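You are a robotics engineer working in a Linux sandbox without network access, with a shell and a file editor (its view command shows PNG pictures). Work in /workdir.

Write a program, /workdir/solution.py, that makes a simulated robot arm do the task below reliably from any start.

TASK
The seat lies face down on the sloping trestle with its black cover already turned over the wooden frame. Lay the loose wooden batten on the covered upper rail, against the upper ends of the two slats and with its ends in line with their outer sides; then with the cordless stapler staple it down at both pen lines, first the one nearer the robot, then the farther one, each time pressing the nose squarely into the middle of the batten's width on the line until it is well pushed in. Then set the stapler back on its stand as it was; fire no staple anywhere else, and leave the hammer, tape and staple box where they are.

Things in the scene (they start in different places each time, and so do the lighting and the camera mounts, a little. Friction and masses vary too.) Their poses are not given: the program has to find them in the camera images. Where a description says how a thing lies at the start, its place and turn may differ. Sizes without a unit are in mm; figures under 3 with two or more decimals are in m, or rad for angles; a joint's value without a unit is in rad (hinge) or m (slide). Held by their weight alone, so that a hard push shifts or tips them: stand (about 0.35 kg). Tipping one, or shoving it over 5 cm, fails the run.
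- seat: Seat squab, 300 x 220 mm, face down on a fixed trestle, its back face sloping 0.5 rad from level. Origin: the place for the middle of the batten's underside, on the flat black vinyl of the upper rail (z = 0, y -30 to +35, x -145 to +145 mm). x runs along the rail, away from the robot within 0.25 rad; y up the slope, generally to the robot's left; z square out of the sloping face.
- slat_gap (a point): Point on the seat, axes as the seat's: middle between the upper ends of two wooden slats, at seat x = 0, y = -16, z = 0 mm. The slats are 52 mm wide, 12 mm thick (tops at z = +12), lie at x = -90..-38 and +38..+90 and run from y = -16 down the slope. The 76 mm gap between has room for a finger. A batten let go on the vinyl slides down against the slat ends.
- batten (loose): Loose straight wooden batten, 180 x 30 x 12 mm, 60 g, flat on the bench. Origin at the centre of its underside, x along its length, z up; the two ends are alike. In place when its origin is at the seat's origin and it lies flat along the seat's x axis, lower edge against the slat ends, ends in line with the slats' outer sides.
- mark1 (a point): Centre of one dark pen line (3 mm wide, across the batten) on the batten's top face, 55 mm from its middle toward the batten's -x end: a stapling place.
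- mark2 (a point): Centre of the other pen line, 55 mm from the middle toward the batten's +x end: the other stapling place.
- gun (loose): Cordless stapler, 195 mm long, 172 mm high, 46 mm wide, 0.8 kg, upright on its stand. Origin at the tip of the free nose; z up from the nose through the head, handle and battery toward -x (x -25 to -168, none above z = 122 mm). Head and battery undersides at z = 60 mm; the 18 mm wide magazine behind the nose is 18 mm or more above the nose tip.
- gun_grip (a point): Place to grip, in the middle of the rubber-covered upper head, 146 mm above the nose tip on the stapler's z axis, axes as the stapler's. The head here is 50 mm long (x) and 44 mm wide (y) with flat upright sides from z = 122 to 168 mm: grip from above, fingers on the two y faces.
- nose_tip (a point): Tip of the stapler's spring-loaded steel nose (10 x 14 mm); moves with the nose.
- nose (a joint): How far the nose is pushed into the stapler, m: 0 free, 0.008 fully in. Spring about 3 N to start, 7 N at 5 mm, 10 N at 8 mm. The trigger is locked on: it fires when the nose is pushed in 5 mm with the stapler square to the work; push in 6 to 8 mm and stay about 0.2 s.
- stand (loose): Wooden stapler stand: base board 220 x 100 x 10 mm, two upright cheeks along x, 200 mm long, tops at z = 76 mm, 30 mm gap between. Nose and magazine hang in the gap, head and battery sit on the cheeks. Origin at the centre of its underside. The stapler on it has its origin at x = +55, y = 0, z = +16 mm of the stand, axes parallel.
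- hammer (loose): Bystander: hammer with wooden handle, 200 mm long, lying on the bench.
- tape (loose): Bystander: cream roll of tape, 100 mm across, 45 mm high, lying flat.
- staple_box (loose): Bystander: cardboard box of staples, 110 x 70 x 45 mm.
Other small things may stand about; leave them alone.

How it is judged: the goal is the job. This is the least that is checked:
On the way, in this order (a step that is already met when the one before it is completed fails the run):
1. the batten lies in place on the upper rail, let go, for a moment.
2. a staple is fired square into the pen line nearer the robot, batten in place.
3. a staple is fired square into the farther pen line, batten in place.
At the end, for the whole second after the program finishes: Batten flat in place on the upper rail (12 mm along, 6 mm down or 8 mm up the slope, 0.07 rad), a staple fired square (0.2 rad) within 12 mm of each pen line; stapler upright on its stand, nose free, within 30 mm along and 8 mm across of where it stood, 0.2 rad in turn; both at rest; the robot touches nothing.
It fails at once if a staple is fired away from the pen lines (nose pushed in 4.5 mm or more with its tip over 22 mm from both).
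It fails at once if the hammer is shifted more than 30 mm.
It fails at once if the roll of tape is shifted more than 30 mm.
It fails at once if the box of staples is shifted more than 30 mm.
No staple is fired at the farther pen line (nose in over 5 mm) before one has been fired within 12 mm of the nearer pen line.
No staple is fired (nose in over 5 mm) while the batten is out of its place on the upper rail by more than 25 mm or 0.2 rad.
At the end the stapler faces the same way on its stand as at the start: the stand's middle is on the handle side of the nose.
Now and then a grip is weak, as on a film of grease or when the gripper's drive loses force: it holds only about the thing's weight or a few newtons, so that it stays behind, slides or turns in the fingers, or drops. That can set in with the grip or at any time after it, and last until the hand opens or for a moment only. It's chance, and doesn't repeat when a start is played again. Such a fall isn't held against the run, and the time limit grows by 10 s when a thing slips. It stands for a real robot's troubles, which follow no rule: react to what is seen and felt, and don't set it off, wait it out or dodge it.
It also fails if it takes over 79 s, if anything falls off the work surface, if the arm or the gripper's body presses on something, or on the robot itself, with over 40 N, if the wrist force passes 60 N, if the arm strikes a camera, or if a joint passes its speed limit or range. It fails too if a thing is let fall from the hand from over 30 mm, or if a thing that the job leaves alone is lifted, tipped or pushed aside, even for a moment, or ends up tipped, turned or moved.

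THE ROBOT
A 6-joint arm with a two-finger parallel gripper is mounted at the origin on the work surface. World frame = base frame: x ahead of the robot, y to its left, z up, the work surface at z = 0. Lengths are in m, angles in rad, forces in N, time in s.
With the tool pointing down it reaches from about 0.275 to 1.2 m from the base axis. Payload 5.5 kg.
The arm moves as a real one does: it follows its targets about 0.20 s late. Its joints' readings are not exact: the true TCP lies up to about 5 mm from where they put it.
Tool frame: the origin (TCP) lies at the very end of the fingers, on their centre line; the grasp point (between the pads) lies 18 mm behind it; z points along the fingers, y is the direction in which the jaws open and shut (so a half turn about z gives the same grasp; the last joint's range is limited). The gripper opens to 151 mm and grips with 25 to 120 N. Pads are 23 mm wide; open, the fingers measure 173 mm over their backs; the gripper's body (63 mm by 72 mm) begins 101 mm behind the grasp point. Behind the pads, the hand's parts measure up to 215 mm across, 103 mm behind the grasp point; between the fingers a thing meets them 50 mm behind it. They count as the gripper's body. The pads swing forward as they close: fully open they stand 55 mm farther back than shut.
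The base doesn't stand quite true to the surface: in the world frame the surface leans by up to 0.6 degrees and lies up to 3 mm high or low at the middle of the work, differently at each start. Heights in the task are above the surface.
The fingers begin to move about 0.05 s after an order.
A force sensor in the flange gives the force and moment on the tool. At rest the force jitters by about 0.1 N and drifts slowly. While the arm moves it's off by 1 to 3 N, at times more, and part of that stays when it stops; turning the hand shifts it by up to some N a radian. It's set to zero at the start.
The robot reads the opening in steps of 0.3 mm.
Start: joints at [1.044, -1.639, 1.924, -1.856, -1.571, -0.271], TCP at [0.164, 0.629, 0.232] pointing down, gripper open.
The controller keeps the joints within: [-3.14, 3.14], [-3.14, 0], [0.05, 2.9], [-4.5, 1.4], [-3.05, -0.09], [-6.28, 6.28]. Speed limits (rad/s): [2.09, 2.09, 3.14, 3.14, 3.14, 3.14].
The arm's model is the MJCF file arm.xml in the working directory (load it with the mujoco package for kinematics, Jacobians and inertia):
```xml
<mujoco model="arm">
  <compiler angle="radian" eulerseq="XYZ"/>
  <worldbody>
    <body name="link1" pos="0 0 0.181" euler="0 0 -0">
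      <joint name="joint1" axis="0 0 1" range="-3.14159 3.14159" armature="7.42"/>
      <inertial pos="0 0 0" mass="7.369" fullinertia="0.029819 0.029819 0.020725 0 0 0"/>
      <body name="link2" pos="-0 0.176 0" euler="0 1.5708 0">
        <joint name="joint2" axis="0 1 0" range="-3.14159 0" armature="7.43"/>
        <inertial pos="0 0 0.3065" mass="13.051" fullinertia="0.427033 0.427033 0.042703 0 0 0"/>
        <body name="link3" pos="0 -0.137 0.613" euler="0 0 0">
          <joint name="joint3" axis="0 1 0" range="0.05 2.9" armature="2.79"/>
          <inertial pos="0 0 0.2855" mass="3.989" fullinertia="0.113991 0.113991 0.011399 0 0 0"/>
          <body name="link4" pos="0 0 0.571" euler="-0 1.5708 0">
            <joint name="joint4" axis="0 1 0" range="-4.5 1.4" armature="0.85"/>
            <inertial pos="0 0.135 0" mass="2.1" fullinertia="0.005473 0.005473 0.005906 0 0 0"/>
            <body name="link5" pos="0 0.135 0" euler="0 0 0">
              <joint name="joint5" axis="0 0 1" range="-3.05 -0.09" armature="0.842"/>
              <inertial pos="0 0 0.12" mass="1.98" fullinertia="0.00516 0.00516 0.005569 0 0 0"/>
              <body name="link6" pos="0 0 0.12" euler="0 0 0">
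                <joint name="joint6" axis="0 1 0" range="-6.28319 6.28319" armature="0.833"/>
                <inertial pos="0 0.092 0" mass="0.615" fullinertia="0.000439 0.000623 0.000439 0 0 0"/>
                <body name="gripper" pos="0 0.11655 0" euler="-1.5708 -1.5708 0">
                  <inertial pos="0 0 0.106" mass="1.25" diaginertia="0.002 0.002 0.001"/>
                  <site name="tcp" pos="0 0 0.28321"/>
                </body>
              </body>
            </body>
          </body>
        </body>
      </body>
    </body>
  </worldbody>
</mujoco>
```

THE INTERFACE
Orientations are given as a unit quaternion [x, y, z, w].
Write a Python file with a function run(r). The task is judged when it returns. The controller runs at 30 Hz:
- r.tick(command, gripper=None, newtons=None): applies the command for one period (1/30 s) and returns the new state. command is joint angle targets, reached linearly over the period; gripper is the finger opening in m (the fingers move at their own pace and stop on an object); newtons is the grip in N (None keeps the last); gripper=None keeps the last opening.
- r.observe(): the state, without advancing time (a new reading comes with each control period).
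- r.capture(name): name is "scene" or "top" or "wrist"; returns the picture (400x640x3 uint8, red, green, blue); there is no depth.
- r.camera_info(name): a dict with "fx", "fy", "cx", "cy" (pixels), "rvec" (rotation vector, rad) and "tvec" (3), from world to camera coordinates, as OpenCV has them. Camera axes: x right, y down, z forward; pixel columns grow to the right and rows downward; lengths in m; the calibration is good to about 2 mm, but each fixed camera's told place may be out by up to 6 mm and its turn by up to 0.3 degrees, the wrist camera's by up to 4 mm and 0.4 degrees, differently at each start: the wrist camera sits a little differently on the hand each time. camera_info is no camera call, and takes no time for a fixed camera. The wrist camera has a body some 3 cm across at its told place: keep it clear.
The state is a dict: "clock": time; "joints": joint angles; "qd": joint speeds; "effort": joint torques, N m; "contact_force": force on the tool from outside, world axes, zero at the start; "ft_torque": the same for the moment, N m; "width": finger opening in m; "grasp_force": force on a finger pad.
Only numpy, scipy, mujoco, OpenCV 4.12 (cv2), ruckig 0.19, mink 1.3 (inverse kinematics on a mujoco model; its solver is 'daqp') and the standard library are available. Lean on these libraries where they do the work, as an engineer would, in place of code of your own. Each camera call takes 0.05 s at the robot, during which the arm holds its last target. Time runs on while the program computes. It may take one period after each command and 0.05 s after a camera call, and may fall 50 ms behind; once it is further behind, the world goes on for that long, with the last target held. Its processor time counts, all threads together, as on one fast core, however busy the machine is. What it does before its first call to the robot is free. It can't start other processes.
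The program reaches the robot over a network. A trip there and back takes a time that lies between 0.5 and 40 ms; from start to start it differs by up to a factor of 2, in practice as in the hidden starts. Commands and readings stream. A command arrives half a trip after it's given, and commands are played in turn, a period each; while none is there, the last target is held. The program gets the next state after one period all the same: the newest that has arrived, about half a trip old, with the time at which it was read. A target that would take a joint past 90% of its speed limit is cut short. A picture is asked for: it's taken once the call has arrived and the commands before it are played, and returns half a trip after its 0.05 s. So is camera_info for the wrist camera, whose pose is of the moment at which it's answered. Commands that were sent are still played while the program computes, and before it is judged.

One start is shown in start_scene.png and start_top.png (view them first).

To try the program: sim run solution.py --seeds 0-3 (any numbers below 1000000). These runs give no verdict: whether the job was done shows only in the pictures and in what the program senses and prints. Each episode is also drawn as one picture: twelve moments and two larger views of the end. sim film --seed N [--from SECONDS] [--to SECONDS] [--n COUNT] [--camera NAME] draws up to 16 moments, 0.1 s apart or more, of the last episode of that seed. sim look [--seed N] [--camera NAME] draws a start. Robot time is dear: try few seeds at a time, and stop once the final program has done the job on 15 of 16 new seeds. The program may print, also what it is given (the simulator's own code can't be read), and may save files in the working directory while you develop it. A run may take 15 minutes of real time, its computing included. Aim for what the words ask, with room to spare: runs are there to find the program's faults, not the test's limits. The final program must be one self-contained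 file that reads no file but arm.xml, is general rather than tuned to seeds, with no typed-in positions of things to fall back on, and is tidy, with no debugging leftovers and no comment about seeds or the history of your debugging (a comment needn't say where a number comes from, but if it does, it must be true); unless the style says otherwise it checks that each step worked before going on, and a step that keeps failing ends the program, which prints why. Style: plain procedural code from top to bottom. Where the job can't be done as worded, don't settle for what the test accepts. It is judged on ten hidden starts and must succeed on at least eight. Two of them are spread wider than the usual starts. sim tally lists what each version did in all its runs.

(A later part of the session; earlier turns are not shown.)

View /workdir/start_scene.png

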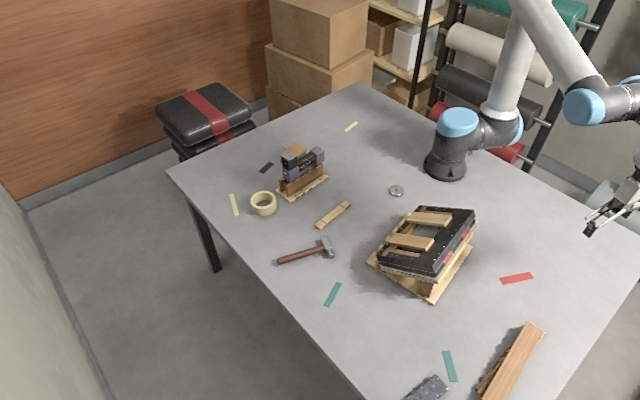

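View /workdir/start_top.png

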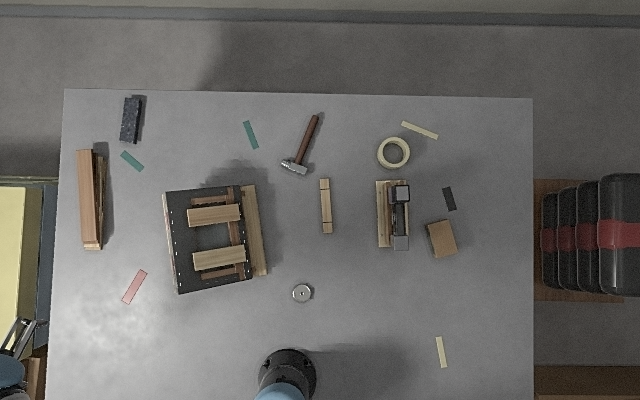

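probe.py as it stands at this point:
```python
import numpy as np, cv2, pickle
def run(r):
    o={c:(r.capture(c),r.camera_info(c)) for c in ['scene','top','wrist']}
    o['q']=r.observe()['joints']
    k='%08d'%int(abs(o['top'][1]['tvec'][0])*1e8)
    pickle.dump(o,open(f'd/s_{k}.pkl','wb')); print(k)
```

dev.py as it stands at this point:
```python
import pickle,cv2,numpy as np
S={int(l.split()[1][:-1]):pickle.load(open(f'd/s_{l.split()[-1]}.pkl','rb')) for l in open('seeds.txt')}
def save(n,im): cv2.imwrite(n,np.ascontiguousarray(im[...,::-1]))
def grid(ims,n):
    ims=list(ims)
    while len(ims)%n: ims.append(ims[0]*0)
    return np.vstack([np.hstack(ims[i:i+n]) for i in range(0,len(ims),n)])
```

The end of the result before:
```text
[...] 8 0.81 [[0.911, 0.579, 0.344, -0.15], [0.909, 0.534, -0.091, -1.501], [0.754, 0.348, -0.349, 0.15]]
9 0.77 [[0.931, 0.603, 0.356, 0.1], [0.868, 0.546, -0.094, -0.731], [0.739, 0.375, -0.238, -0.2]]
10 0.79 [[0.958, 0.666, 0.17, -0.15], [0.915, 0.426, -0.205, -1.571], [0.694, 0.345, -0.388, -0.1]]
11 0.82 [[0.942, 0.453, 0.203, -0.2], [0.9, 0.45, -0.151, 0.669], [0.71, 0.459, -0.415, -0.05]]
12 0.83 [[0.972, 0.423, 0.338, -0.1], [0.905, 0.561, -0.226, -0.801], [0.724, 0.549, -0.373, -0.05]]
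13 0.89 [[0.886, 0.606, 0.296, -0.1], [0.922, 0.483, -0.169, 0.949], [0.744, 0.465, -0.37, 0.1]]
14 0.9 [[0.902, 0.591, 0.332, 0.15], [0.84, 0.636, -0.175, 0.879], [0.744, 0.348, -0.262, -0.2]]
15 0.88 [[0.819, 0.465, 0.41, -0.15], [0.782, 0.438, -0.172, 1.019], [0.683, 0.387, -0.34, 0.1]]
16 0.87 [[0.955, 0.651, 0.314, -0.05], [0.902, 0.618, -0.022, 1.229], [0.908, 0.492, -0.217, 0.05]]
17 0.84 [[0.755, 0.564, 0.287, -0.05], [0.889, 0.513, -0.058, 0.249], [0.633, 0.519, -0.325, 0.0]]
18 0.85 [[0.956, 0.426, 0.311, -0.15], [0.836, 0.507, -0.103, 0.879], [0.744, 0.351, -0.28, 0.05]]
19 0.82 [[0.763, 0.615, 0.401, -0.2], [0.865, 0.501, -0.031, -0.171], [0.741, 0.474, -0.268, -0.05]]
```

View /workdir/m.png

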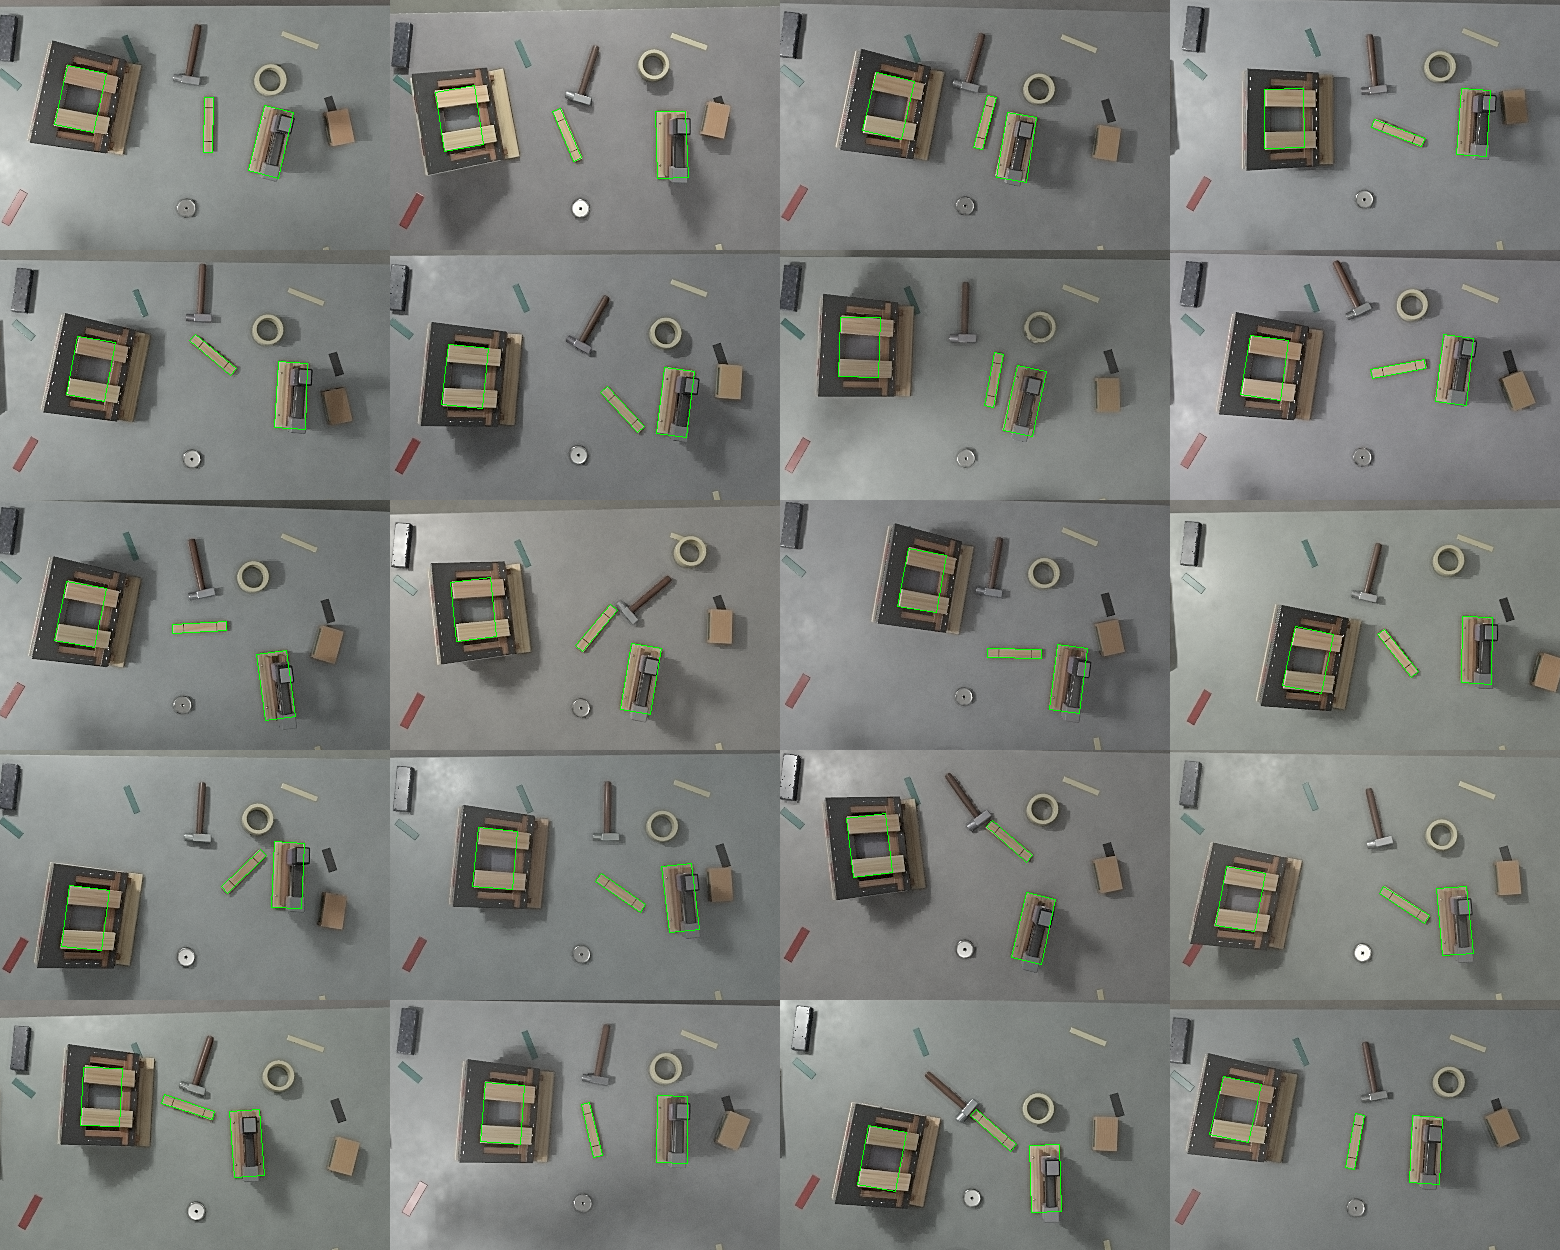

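```bash
cd /workdir; cat > probe.py <<'E'
import pickle, mujoco, mink, ruckig
E
sed '/^if __name__/,$d' coarse.py >> probe.py; cat >> probe.py <<'E'
M=mujoco.MjModel.from_xml_path('arm.xml'); cfg=mink.Configuration(M); task=mink.FrameTask('tcp','site',1.0,1.0,lm_damping=1e-6)
D=mujoco.MjData(M)
def fk(q):
    D.qpos[:]=q; mujoco.mj_kinematics(M,D); T=np.eye(4); T[:3,:3]=D.site_xmat[0].reshape(3,3); T[:3,3]=D.site_xpos[0]; return T
def ik(T,q):
    cfg.update(q); task.set_target(mink.SE3.from_matrix(T))
    for _ in range(2): cfg.integrate_inplace(mink.solve_ik(cfg,[task],1.0,'daqp',1e-9,limits=[]),1.0)
    return cfg.q
DOWN=np.diag([1.,-1,-1,1])
def run(r):
    o={c:(r.capture(c),r.camera_info(c)) for c in ['scene','top']}
    seat,bat,gun=coarse(make_view(*o['top']))
    q=r.observe()['joints'].copy(); log=[]
    def tick(g=None,n=None):
        s=r.tick(q,g,n); log.append((q.copy(),s)); return s
    def move(T,dur,g=None):
        nonlocal q
        A=fk(q); w=Rotation.from_matrix(T[:3,:3]@A[:3,:3].T).as_rotvec(); n=int(dur*30)
        for k in range(1,n+1):
            u=k/n; u=u**3*(10-15*u+6*u*u); B=np.eye(4); B[:3,3]=A[:3,3]+u*(T[:3,3]-A[:3,3]); B[:3,:3]=Rotation.from_rotvec(w*u).as_matrix()@A[:3,:3]
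            q=ik(B,q); tick(g)
    def shot(n):
        for k in range(14): s=tick()
        o[n]=(r.capture('wrist'),r.camera_info('wrist'),s)
        print(n,s['clock'],np.round(np.linalg.inv(make_view(*o[n][:2])['T']@fk(s['joints']))[:3,3]*1000,2),np.round(s['contact_force'],1),np.round(s['ft_torque'],2))
    Ts=pose((seat[1],seat[2],.14),seat[3],SLOPE)
    move(pose((.3,.55,.33),.8)@DOWN,1.0,0.06)
    move(Ts@pose((0,-.03,.12))@DOWN,1.3); shot('seat')
    Tb=pose((bat[1],bat[2],0),bat[3])
    move(Tb@pose((0,0,.25))@DOWN,1.5); shot('bat_hi')
    move(Tb@pose((0,0,.1))@DOWN,.8); shot('bat')
    move(Tb@pose((0,0,.27))@DOWN,.8)
    Tg=pose((gun[1],gun[2],0),gun[3])@pose((.055,0,.016))
    move(Tg@pose((-.06,0,.25))@DOWN,1.3,.09); shot('gun_a')
    move(Tg@pose((0,0,.21))@DOWN,.8); shot('gun_b')
    o['log']=log; o['c']=(seat,bat,gun)
    k='%08d'%int(abs(o['top'][1]['tvec'][0])*1e8)
    pickle.dump(o,open(f'd/w_{k}.pkl','wb')); print(k)
E
sim run probe.py --seeds 0-2; python -c "
from dev import *; import glob
W=[pickle.load(open(f,'rb')) for f in sorted(glob.glob('d/w_*'))]
save('m.png',grid([w[k][0] for k in ('seat','bat','gun_a','gun_b') for w in W],3))"
```

View /workdir/m.png

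```text
seed 0: ran (12.66 s, 0.82 s of it while the program computed)
  peaks (forces smoothed over 0.04 s; joint_speed as a share of its limit): {'wrist_N': 2.97, 'joint_speed': 0.66}
  printed:
    seat 3.7417 [  85.74   22.   -223.9 ] [ 5.5 -7.9  0.1] [-1.72  0.17 -0.2 ]
    bat_hi 5.8167 [  85.63   21.93 -223.88] [ 6.3 -6.5 -0. ] [-0.24 -0.19 -0.07]
    bat 7.1917 [  85.64   21.88 -223.78] [ 6.  -6.7  0.5] [-0.23 -0.2  -0.08]
    gun_a 9.8667 [  85.64   21.96 -223.87] [ 5.8 -8.6 -0.2] [-0.31 -0.19 -0.1 ]
    gun_b 11.2417 [  85.7    21.88 -223.84] [ 5.7 -8.4 -0.5] [-0.31 -0.18 -0.08]
    11698027
seed 1: ran (12.68 s, 0.85 s of it while the program computed)
  peaks (forces smoothed over 0.04 s; joint_speed as a share of its limit): {'wrist_N': 2.62, 'joint_speed': 0.59}
  printed:
    seat 3.7667 [  85.71   22.03 -223.92] [-5.3 -1.  -2.9] [-1.53 -0.16 -0.01]
    bat_hi 5.8417 [  85.61   21.91 -223.85] [-4.  -0.8  0.1] [-0.02  0.02 -0.01]
    bat 7.2167 [  85.65   21.9  -223.75] [-4.2 -0.4  0.3] [-0.03  0.02 -0.02]
    gun_a 9.8917 [  85.62   22.   -223.88] [-5.8  0.3  0.2] [-0.02  0.05 -0.02]
    gun_b 11.2667 [  85.71   21.87 -223.86] [-6.   0.2 -0.2] [-0.03  0.03 -0.03]
    09445260
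seed 2: ran (12.67 s, 0.84 s of it while the program computed)
  peaks (forces smoothed over 0.04 s; joint_speed as a share of its limit): {'wrist_N': 3.24, 'joint_speed': 0.77}
  printed:
    seat 3.7583 [  85.74   22.03 -223.9 ] [-2.7 -0.9 -0.7] [-1.51  0.28 -0.04]
    bat_hi 5.8333 [  85.66   21.91 -223.89] [-2.3 -0.8  0.4] [-0.02 -0.02 -0.02]
    bat 7.2083 [  85.65   21.86 -223.74] [-2.4 -1.   0.4] [-0.01 -0.02 -0.04]
    gun_a 9.8833 [  85.62   21.92 -223.85] [-2.  -0.6  0. ] [-0.01 -0.02 -0.04]
    gun_b 11.2583 [  85.72   21.87 -223.83] [-2.2 -1.   0.3] [-0.01 -0.01 -0.04]
    13108741
seed 0 drawn, picture: /workdir/pics/film_24_0.png
seed 1 drawn, picture: /workdir/pics/film_24_1.png
seed 2 drawn, picture: /workdir/pics/film_24_2.png
3 run
```

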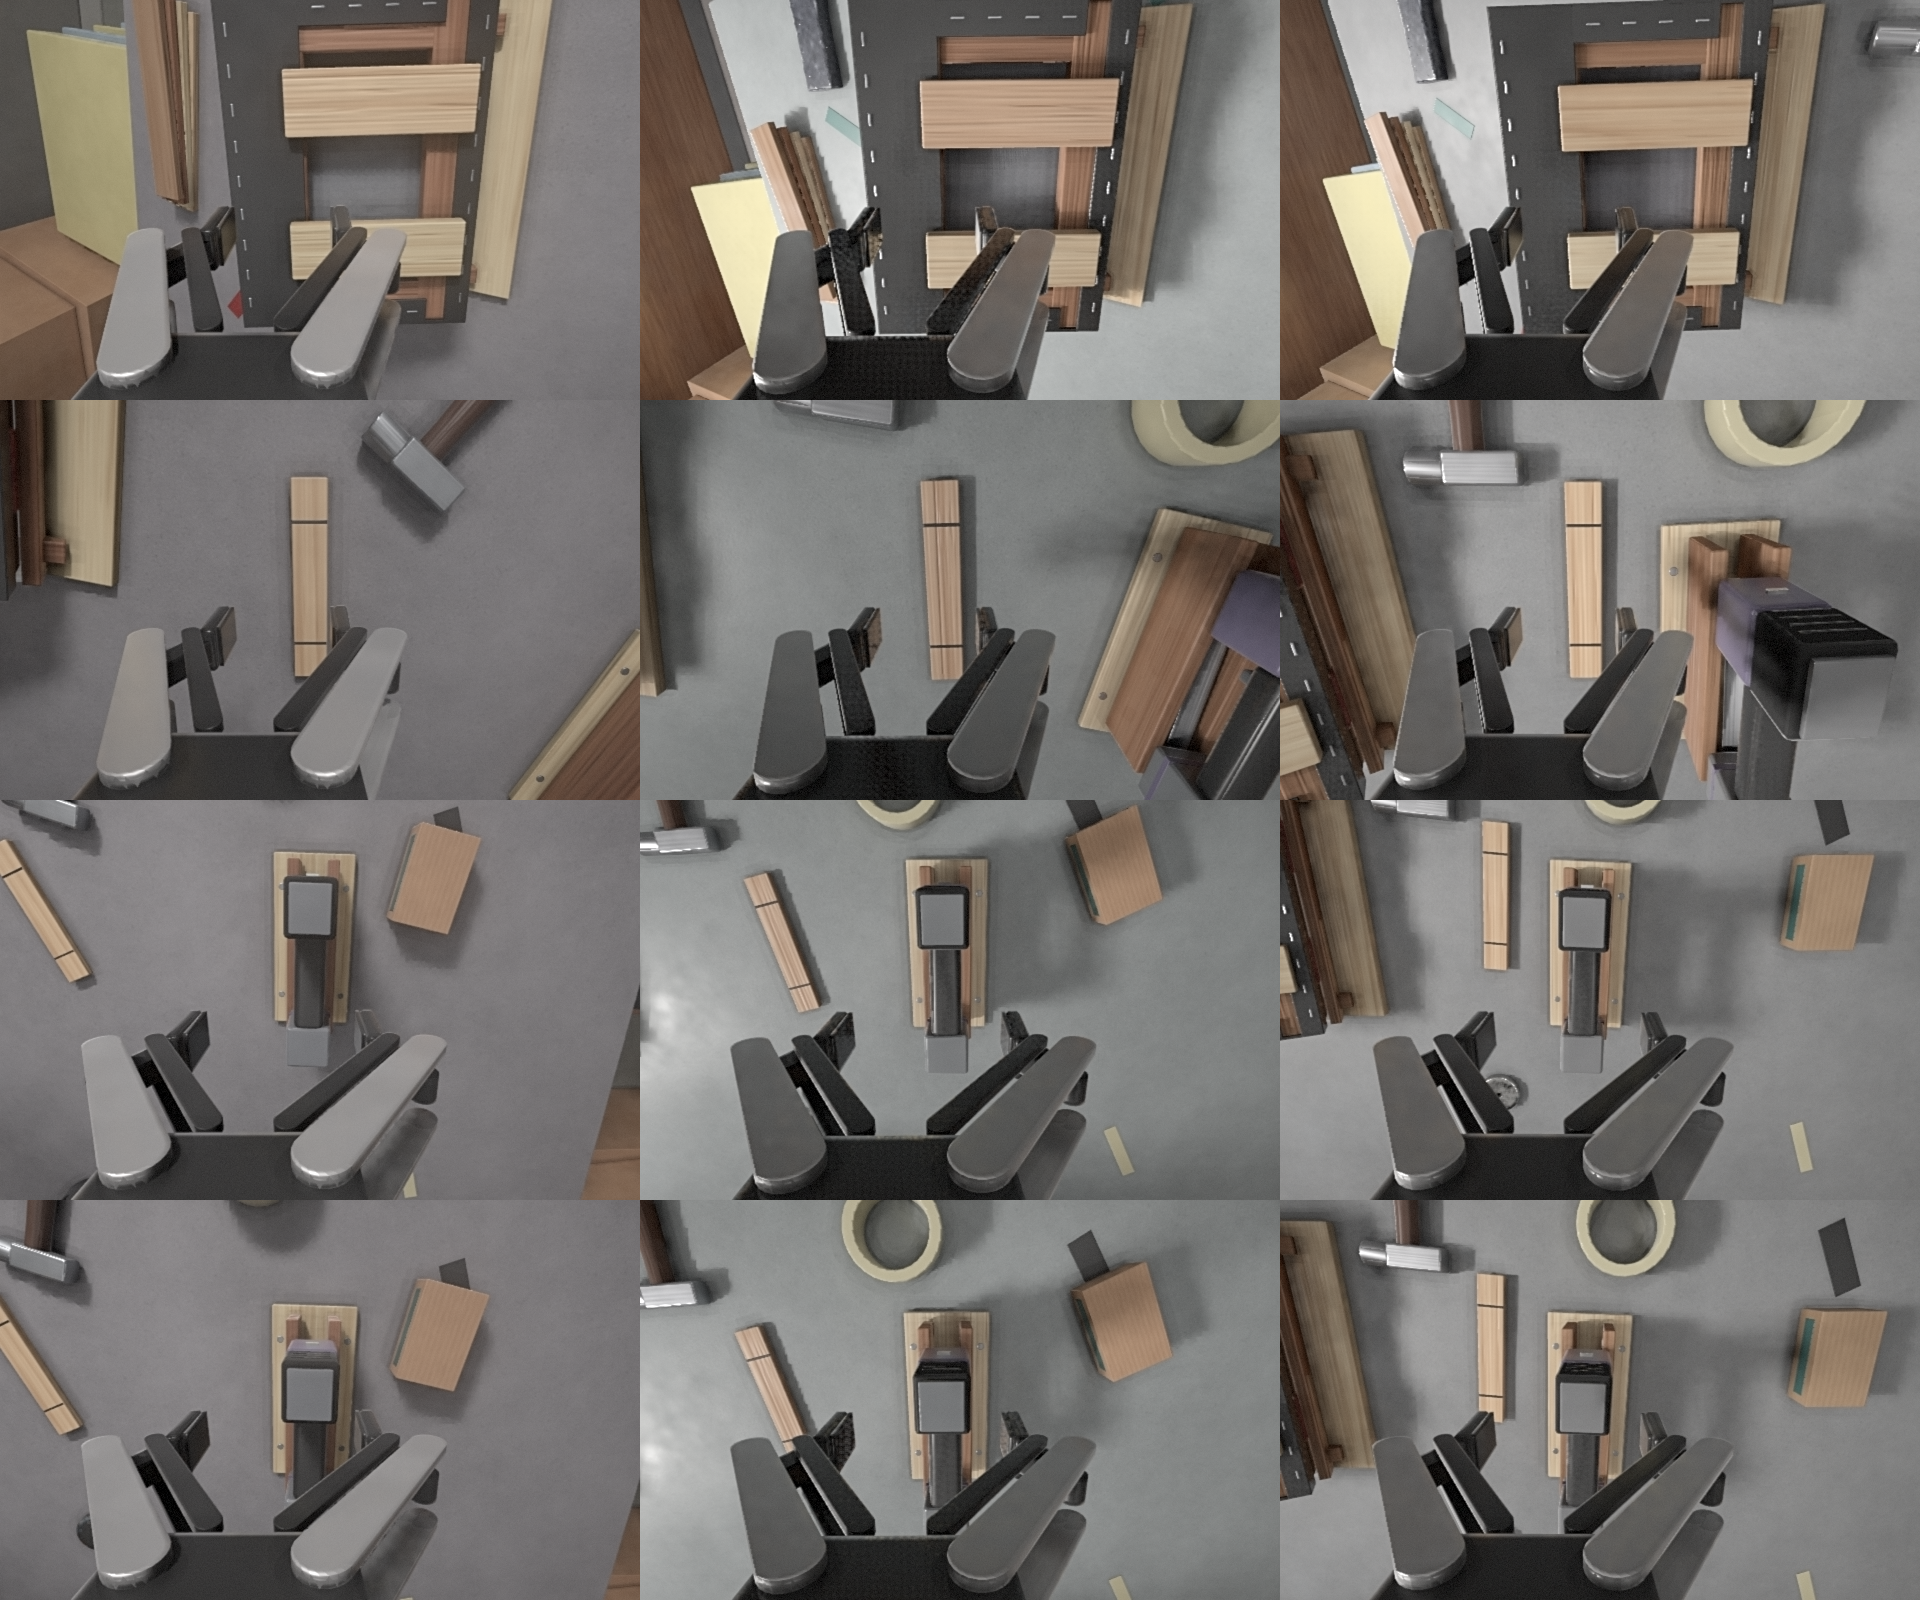

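```bash
cd /workdir; python -c "
from dev import *; import glob
W=[pickle.load(open(f,'rb')) for f in sorted(glob.glob('d/w_*'))]
z=lambda im,x,y,w,h,f:cv2.resize(im[y:y+h,x:x+w],None,fx=f,fy=f,interpolation=cv2.INTER_CUBIC)
save('m.png',grid([z(w[k][0],240,y,130,250,3.5) for k,y in (('gun_a',35),('gun_b',80)) for w in W],3))
w=W[0]; L=w['log']
for i in list(range(120,170,2)): print(L[i][1]['clock'].__round__(3),np.round(L[i][0][0],4),np.round(L[i][1]['joints']-L[i][0],4),np.round(L[i][1]['contact_force'],1))
from scipy.optimize import least_squares
q=np.array([l[0] for l in L]); m=np.array([l[1]['joints'] for l in L])
A=np.stack([q[20-k:68-k].ravel() for k in range(14)],1); print(np.round(np.linalg.lstsq(A,m[20:68].ravel(),rcond=1e-5)[0],2))
"; sim film --seed 2 --from 6.5 --to 7.2 --n 2
```

View /workdir/m.png

View /workdir/pics/film_24_2.png

```text
5.142 -0.3138 [ 0.041   0.0316 -0.0203  0.0225  0.0652  0.0735] [-4.  -2.3  0.6]
5.208 -0.3191 [ 0.032   0.0242 -0.0164  0.0193  0.0493  0.0573] [-4.3 -1.2 -0.5]
5.275 -0.3218 [ 0.0228  0.0171 -0.0119  0.0147  0.0345  0.0409] [-4.  -2.2 -0.6]
5.342 -0.3225 [ 0.0146  0.0108 -0.0078  0.0098  0.0219  0.0263] [-5.3 -2.2 -0.2]
5.408 -0.3226 [ 0.0084  0.0061 -0.0045  0.0057  0.0125  0.0152] [-5.1 -1.8 -1. ]
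5.475 -0.3226 [ 0.0045  0.0033 -0.0024  0.0031  0.0068  0.0083] [-4.6 -1.  -0.1]
5.542 -0.3226 [ 0.0023  0.0017 -0.0012  0.0016  0.0035  0.0043] [-3.6 -0.6  0.5]
5.608 -0.3226 [ 0.0012  0.0008 -0.0006  0.0009  0.0018  0.0022] [-4.5 -0.4 -0. ]
5.675 -0.3226 [ 0.0006  0.0004 -0.0003  0.0005  0.0009  0.0011] [-4.2 -0.3 -0. ]
5.742 -0.3226 [ 0.0003  0.0002 -0.0002  0.0002  0.0005  0.0006] [-4.6 -0.3 -0. ]
5.808 -0.3226 [ 0.0001  0.0001 -0.0001  0.0001  0.0002  0.0003] [-4.6 -0.6  0. ]
5.983 -0.3226 [ 0.0001 -0.     -0.0002  0.0002  0.0001  0.    ] [-4.6 -0.6  0.1]
6.05 -0.3226 [ 0.     -0.0009 -0.0037  0.0046  0.0001  0.    ] [-4.4 -0.2  0.1]
6.117 -0.3226 [-0.     -0.0037 -0.0146  0.0183  0.      0.    ] [-4.4 -0.3  0.4]
6.183 -0.3226 [ 0.     -0.009  -0.0329  0.0416  0.      0.    ] [-4.5 -0.5  1.4]
6.25 -0.3226 [ 0.     -0.0169 -0.0547  0.0707 -0.      0.    ] [-4.3  0.3  2.7]
6.317 -0.3226 [ 0.     -0.0265 -0.0749  0.1003 -0.      0.    ] [-4.8 -0.7  1.3]
6.383 -0.3226 [ 0.     -0.0369 -0.0892  0.1248 -0.      0.    ] [-5.1 -0.2  1.6]
6.45 -0.3226 [ 0.     -0.0456 -0.0948  0.1391 -0.     -0.    ] [-3.3 -0.9  0.5]
6.517 -0.3226 [ 0.     -0.0503 -0.0909  0.1401 -0.      0.    ] [-4.5 -1.5  0.8]
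6.583 -0.3226 [ 0.     -0.0488 -0.0785  0.1268 -0.      0.    ] [-5.3 -0.7  0.9]
6.65 -0.3226 [ 0.     -0.0409 -0.0604  0.1015  0.     -0.    ] [-4.4 -2.  -0.9]
6.717 -0.3226 [-0.     -0.0289 -0.0404  0.0701  0.     -0.    ] [-5.7 -3.1 -0.6]
6.783 -0.3226 [-0.     -0.0173 -0.0235  0.042   0.      0.    ] [-5.6 -0.1 -2.4]
6.85 -0.3226 [-0.0001 -0.0094 -0.0125  0.0233  0.      0.    ] [-4.4 -0.1 -2.1]
[ 0.17 -0.33 -0.03  0.37  0.39  0.07 -0.21 -0.09  0.3   0.52  0.22 -0.41
 -0.59  0.63]
picture: /workdir/pics/part_0_2.png
```

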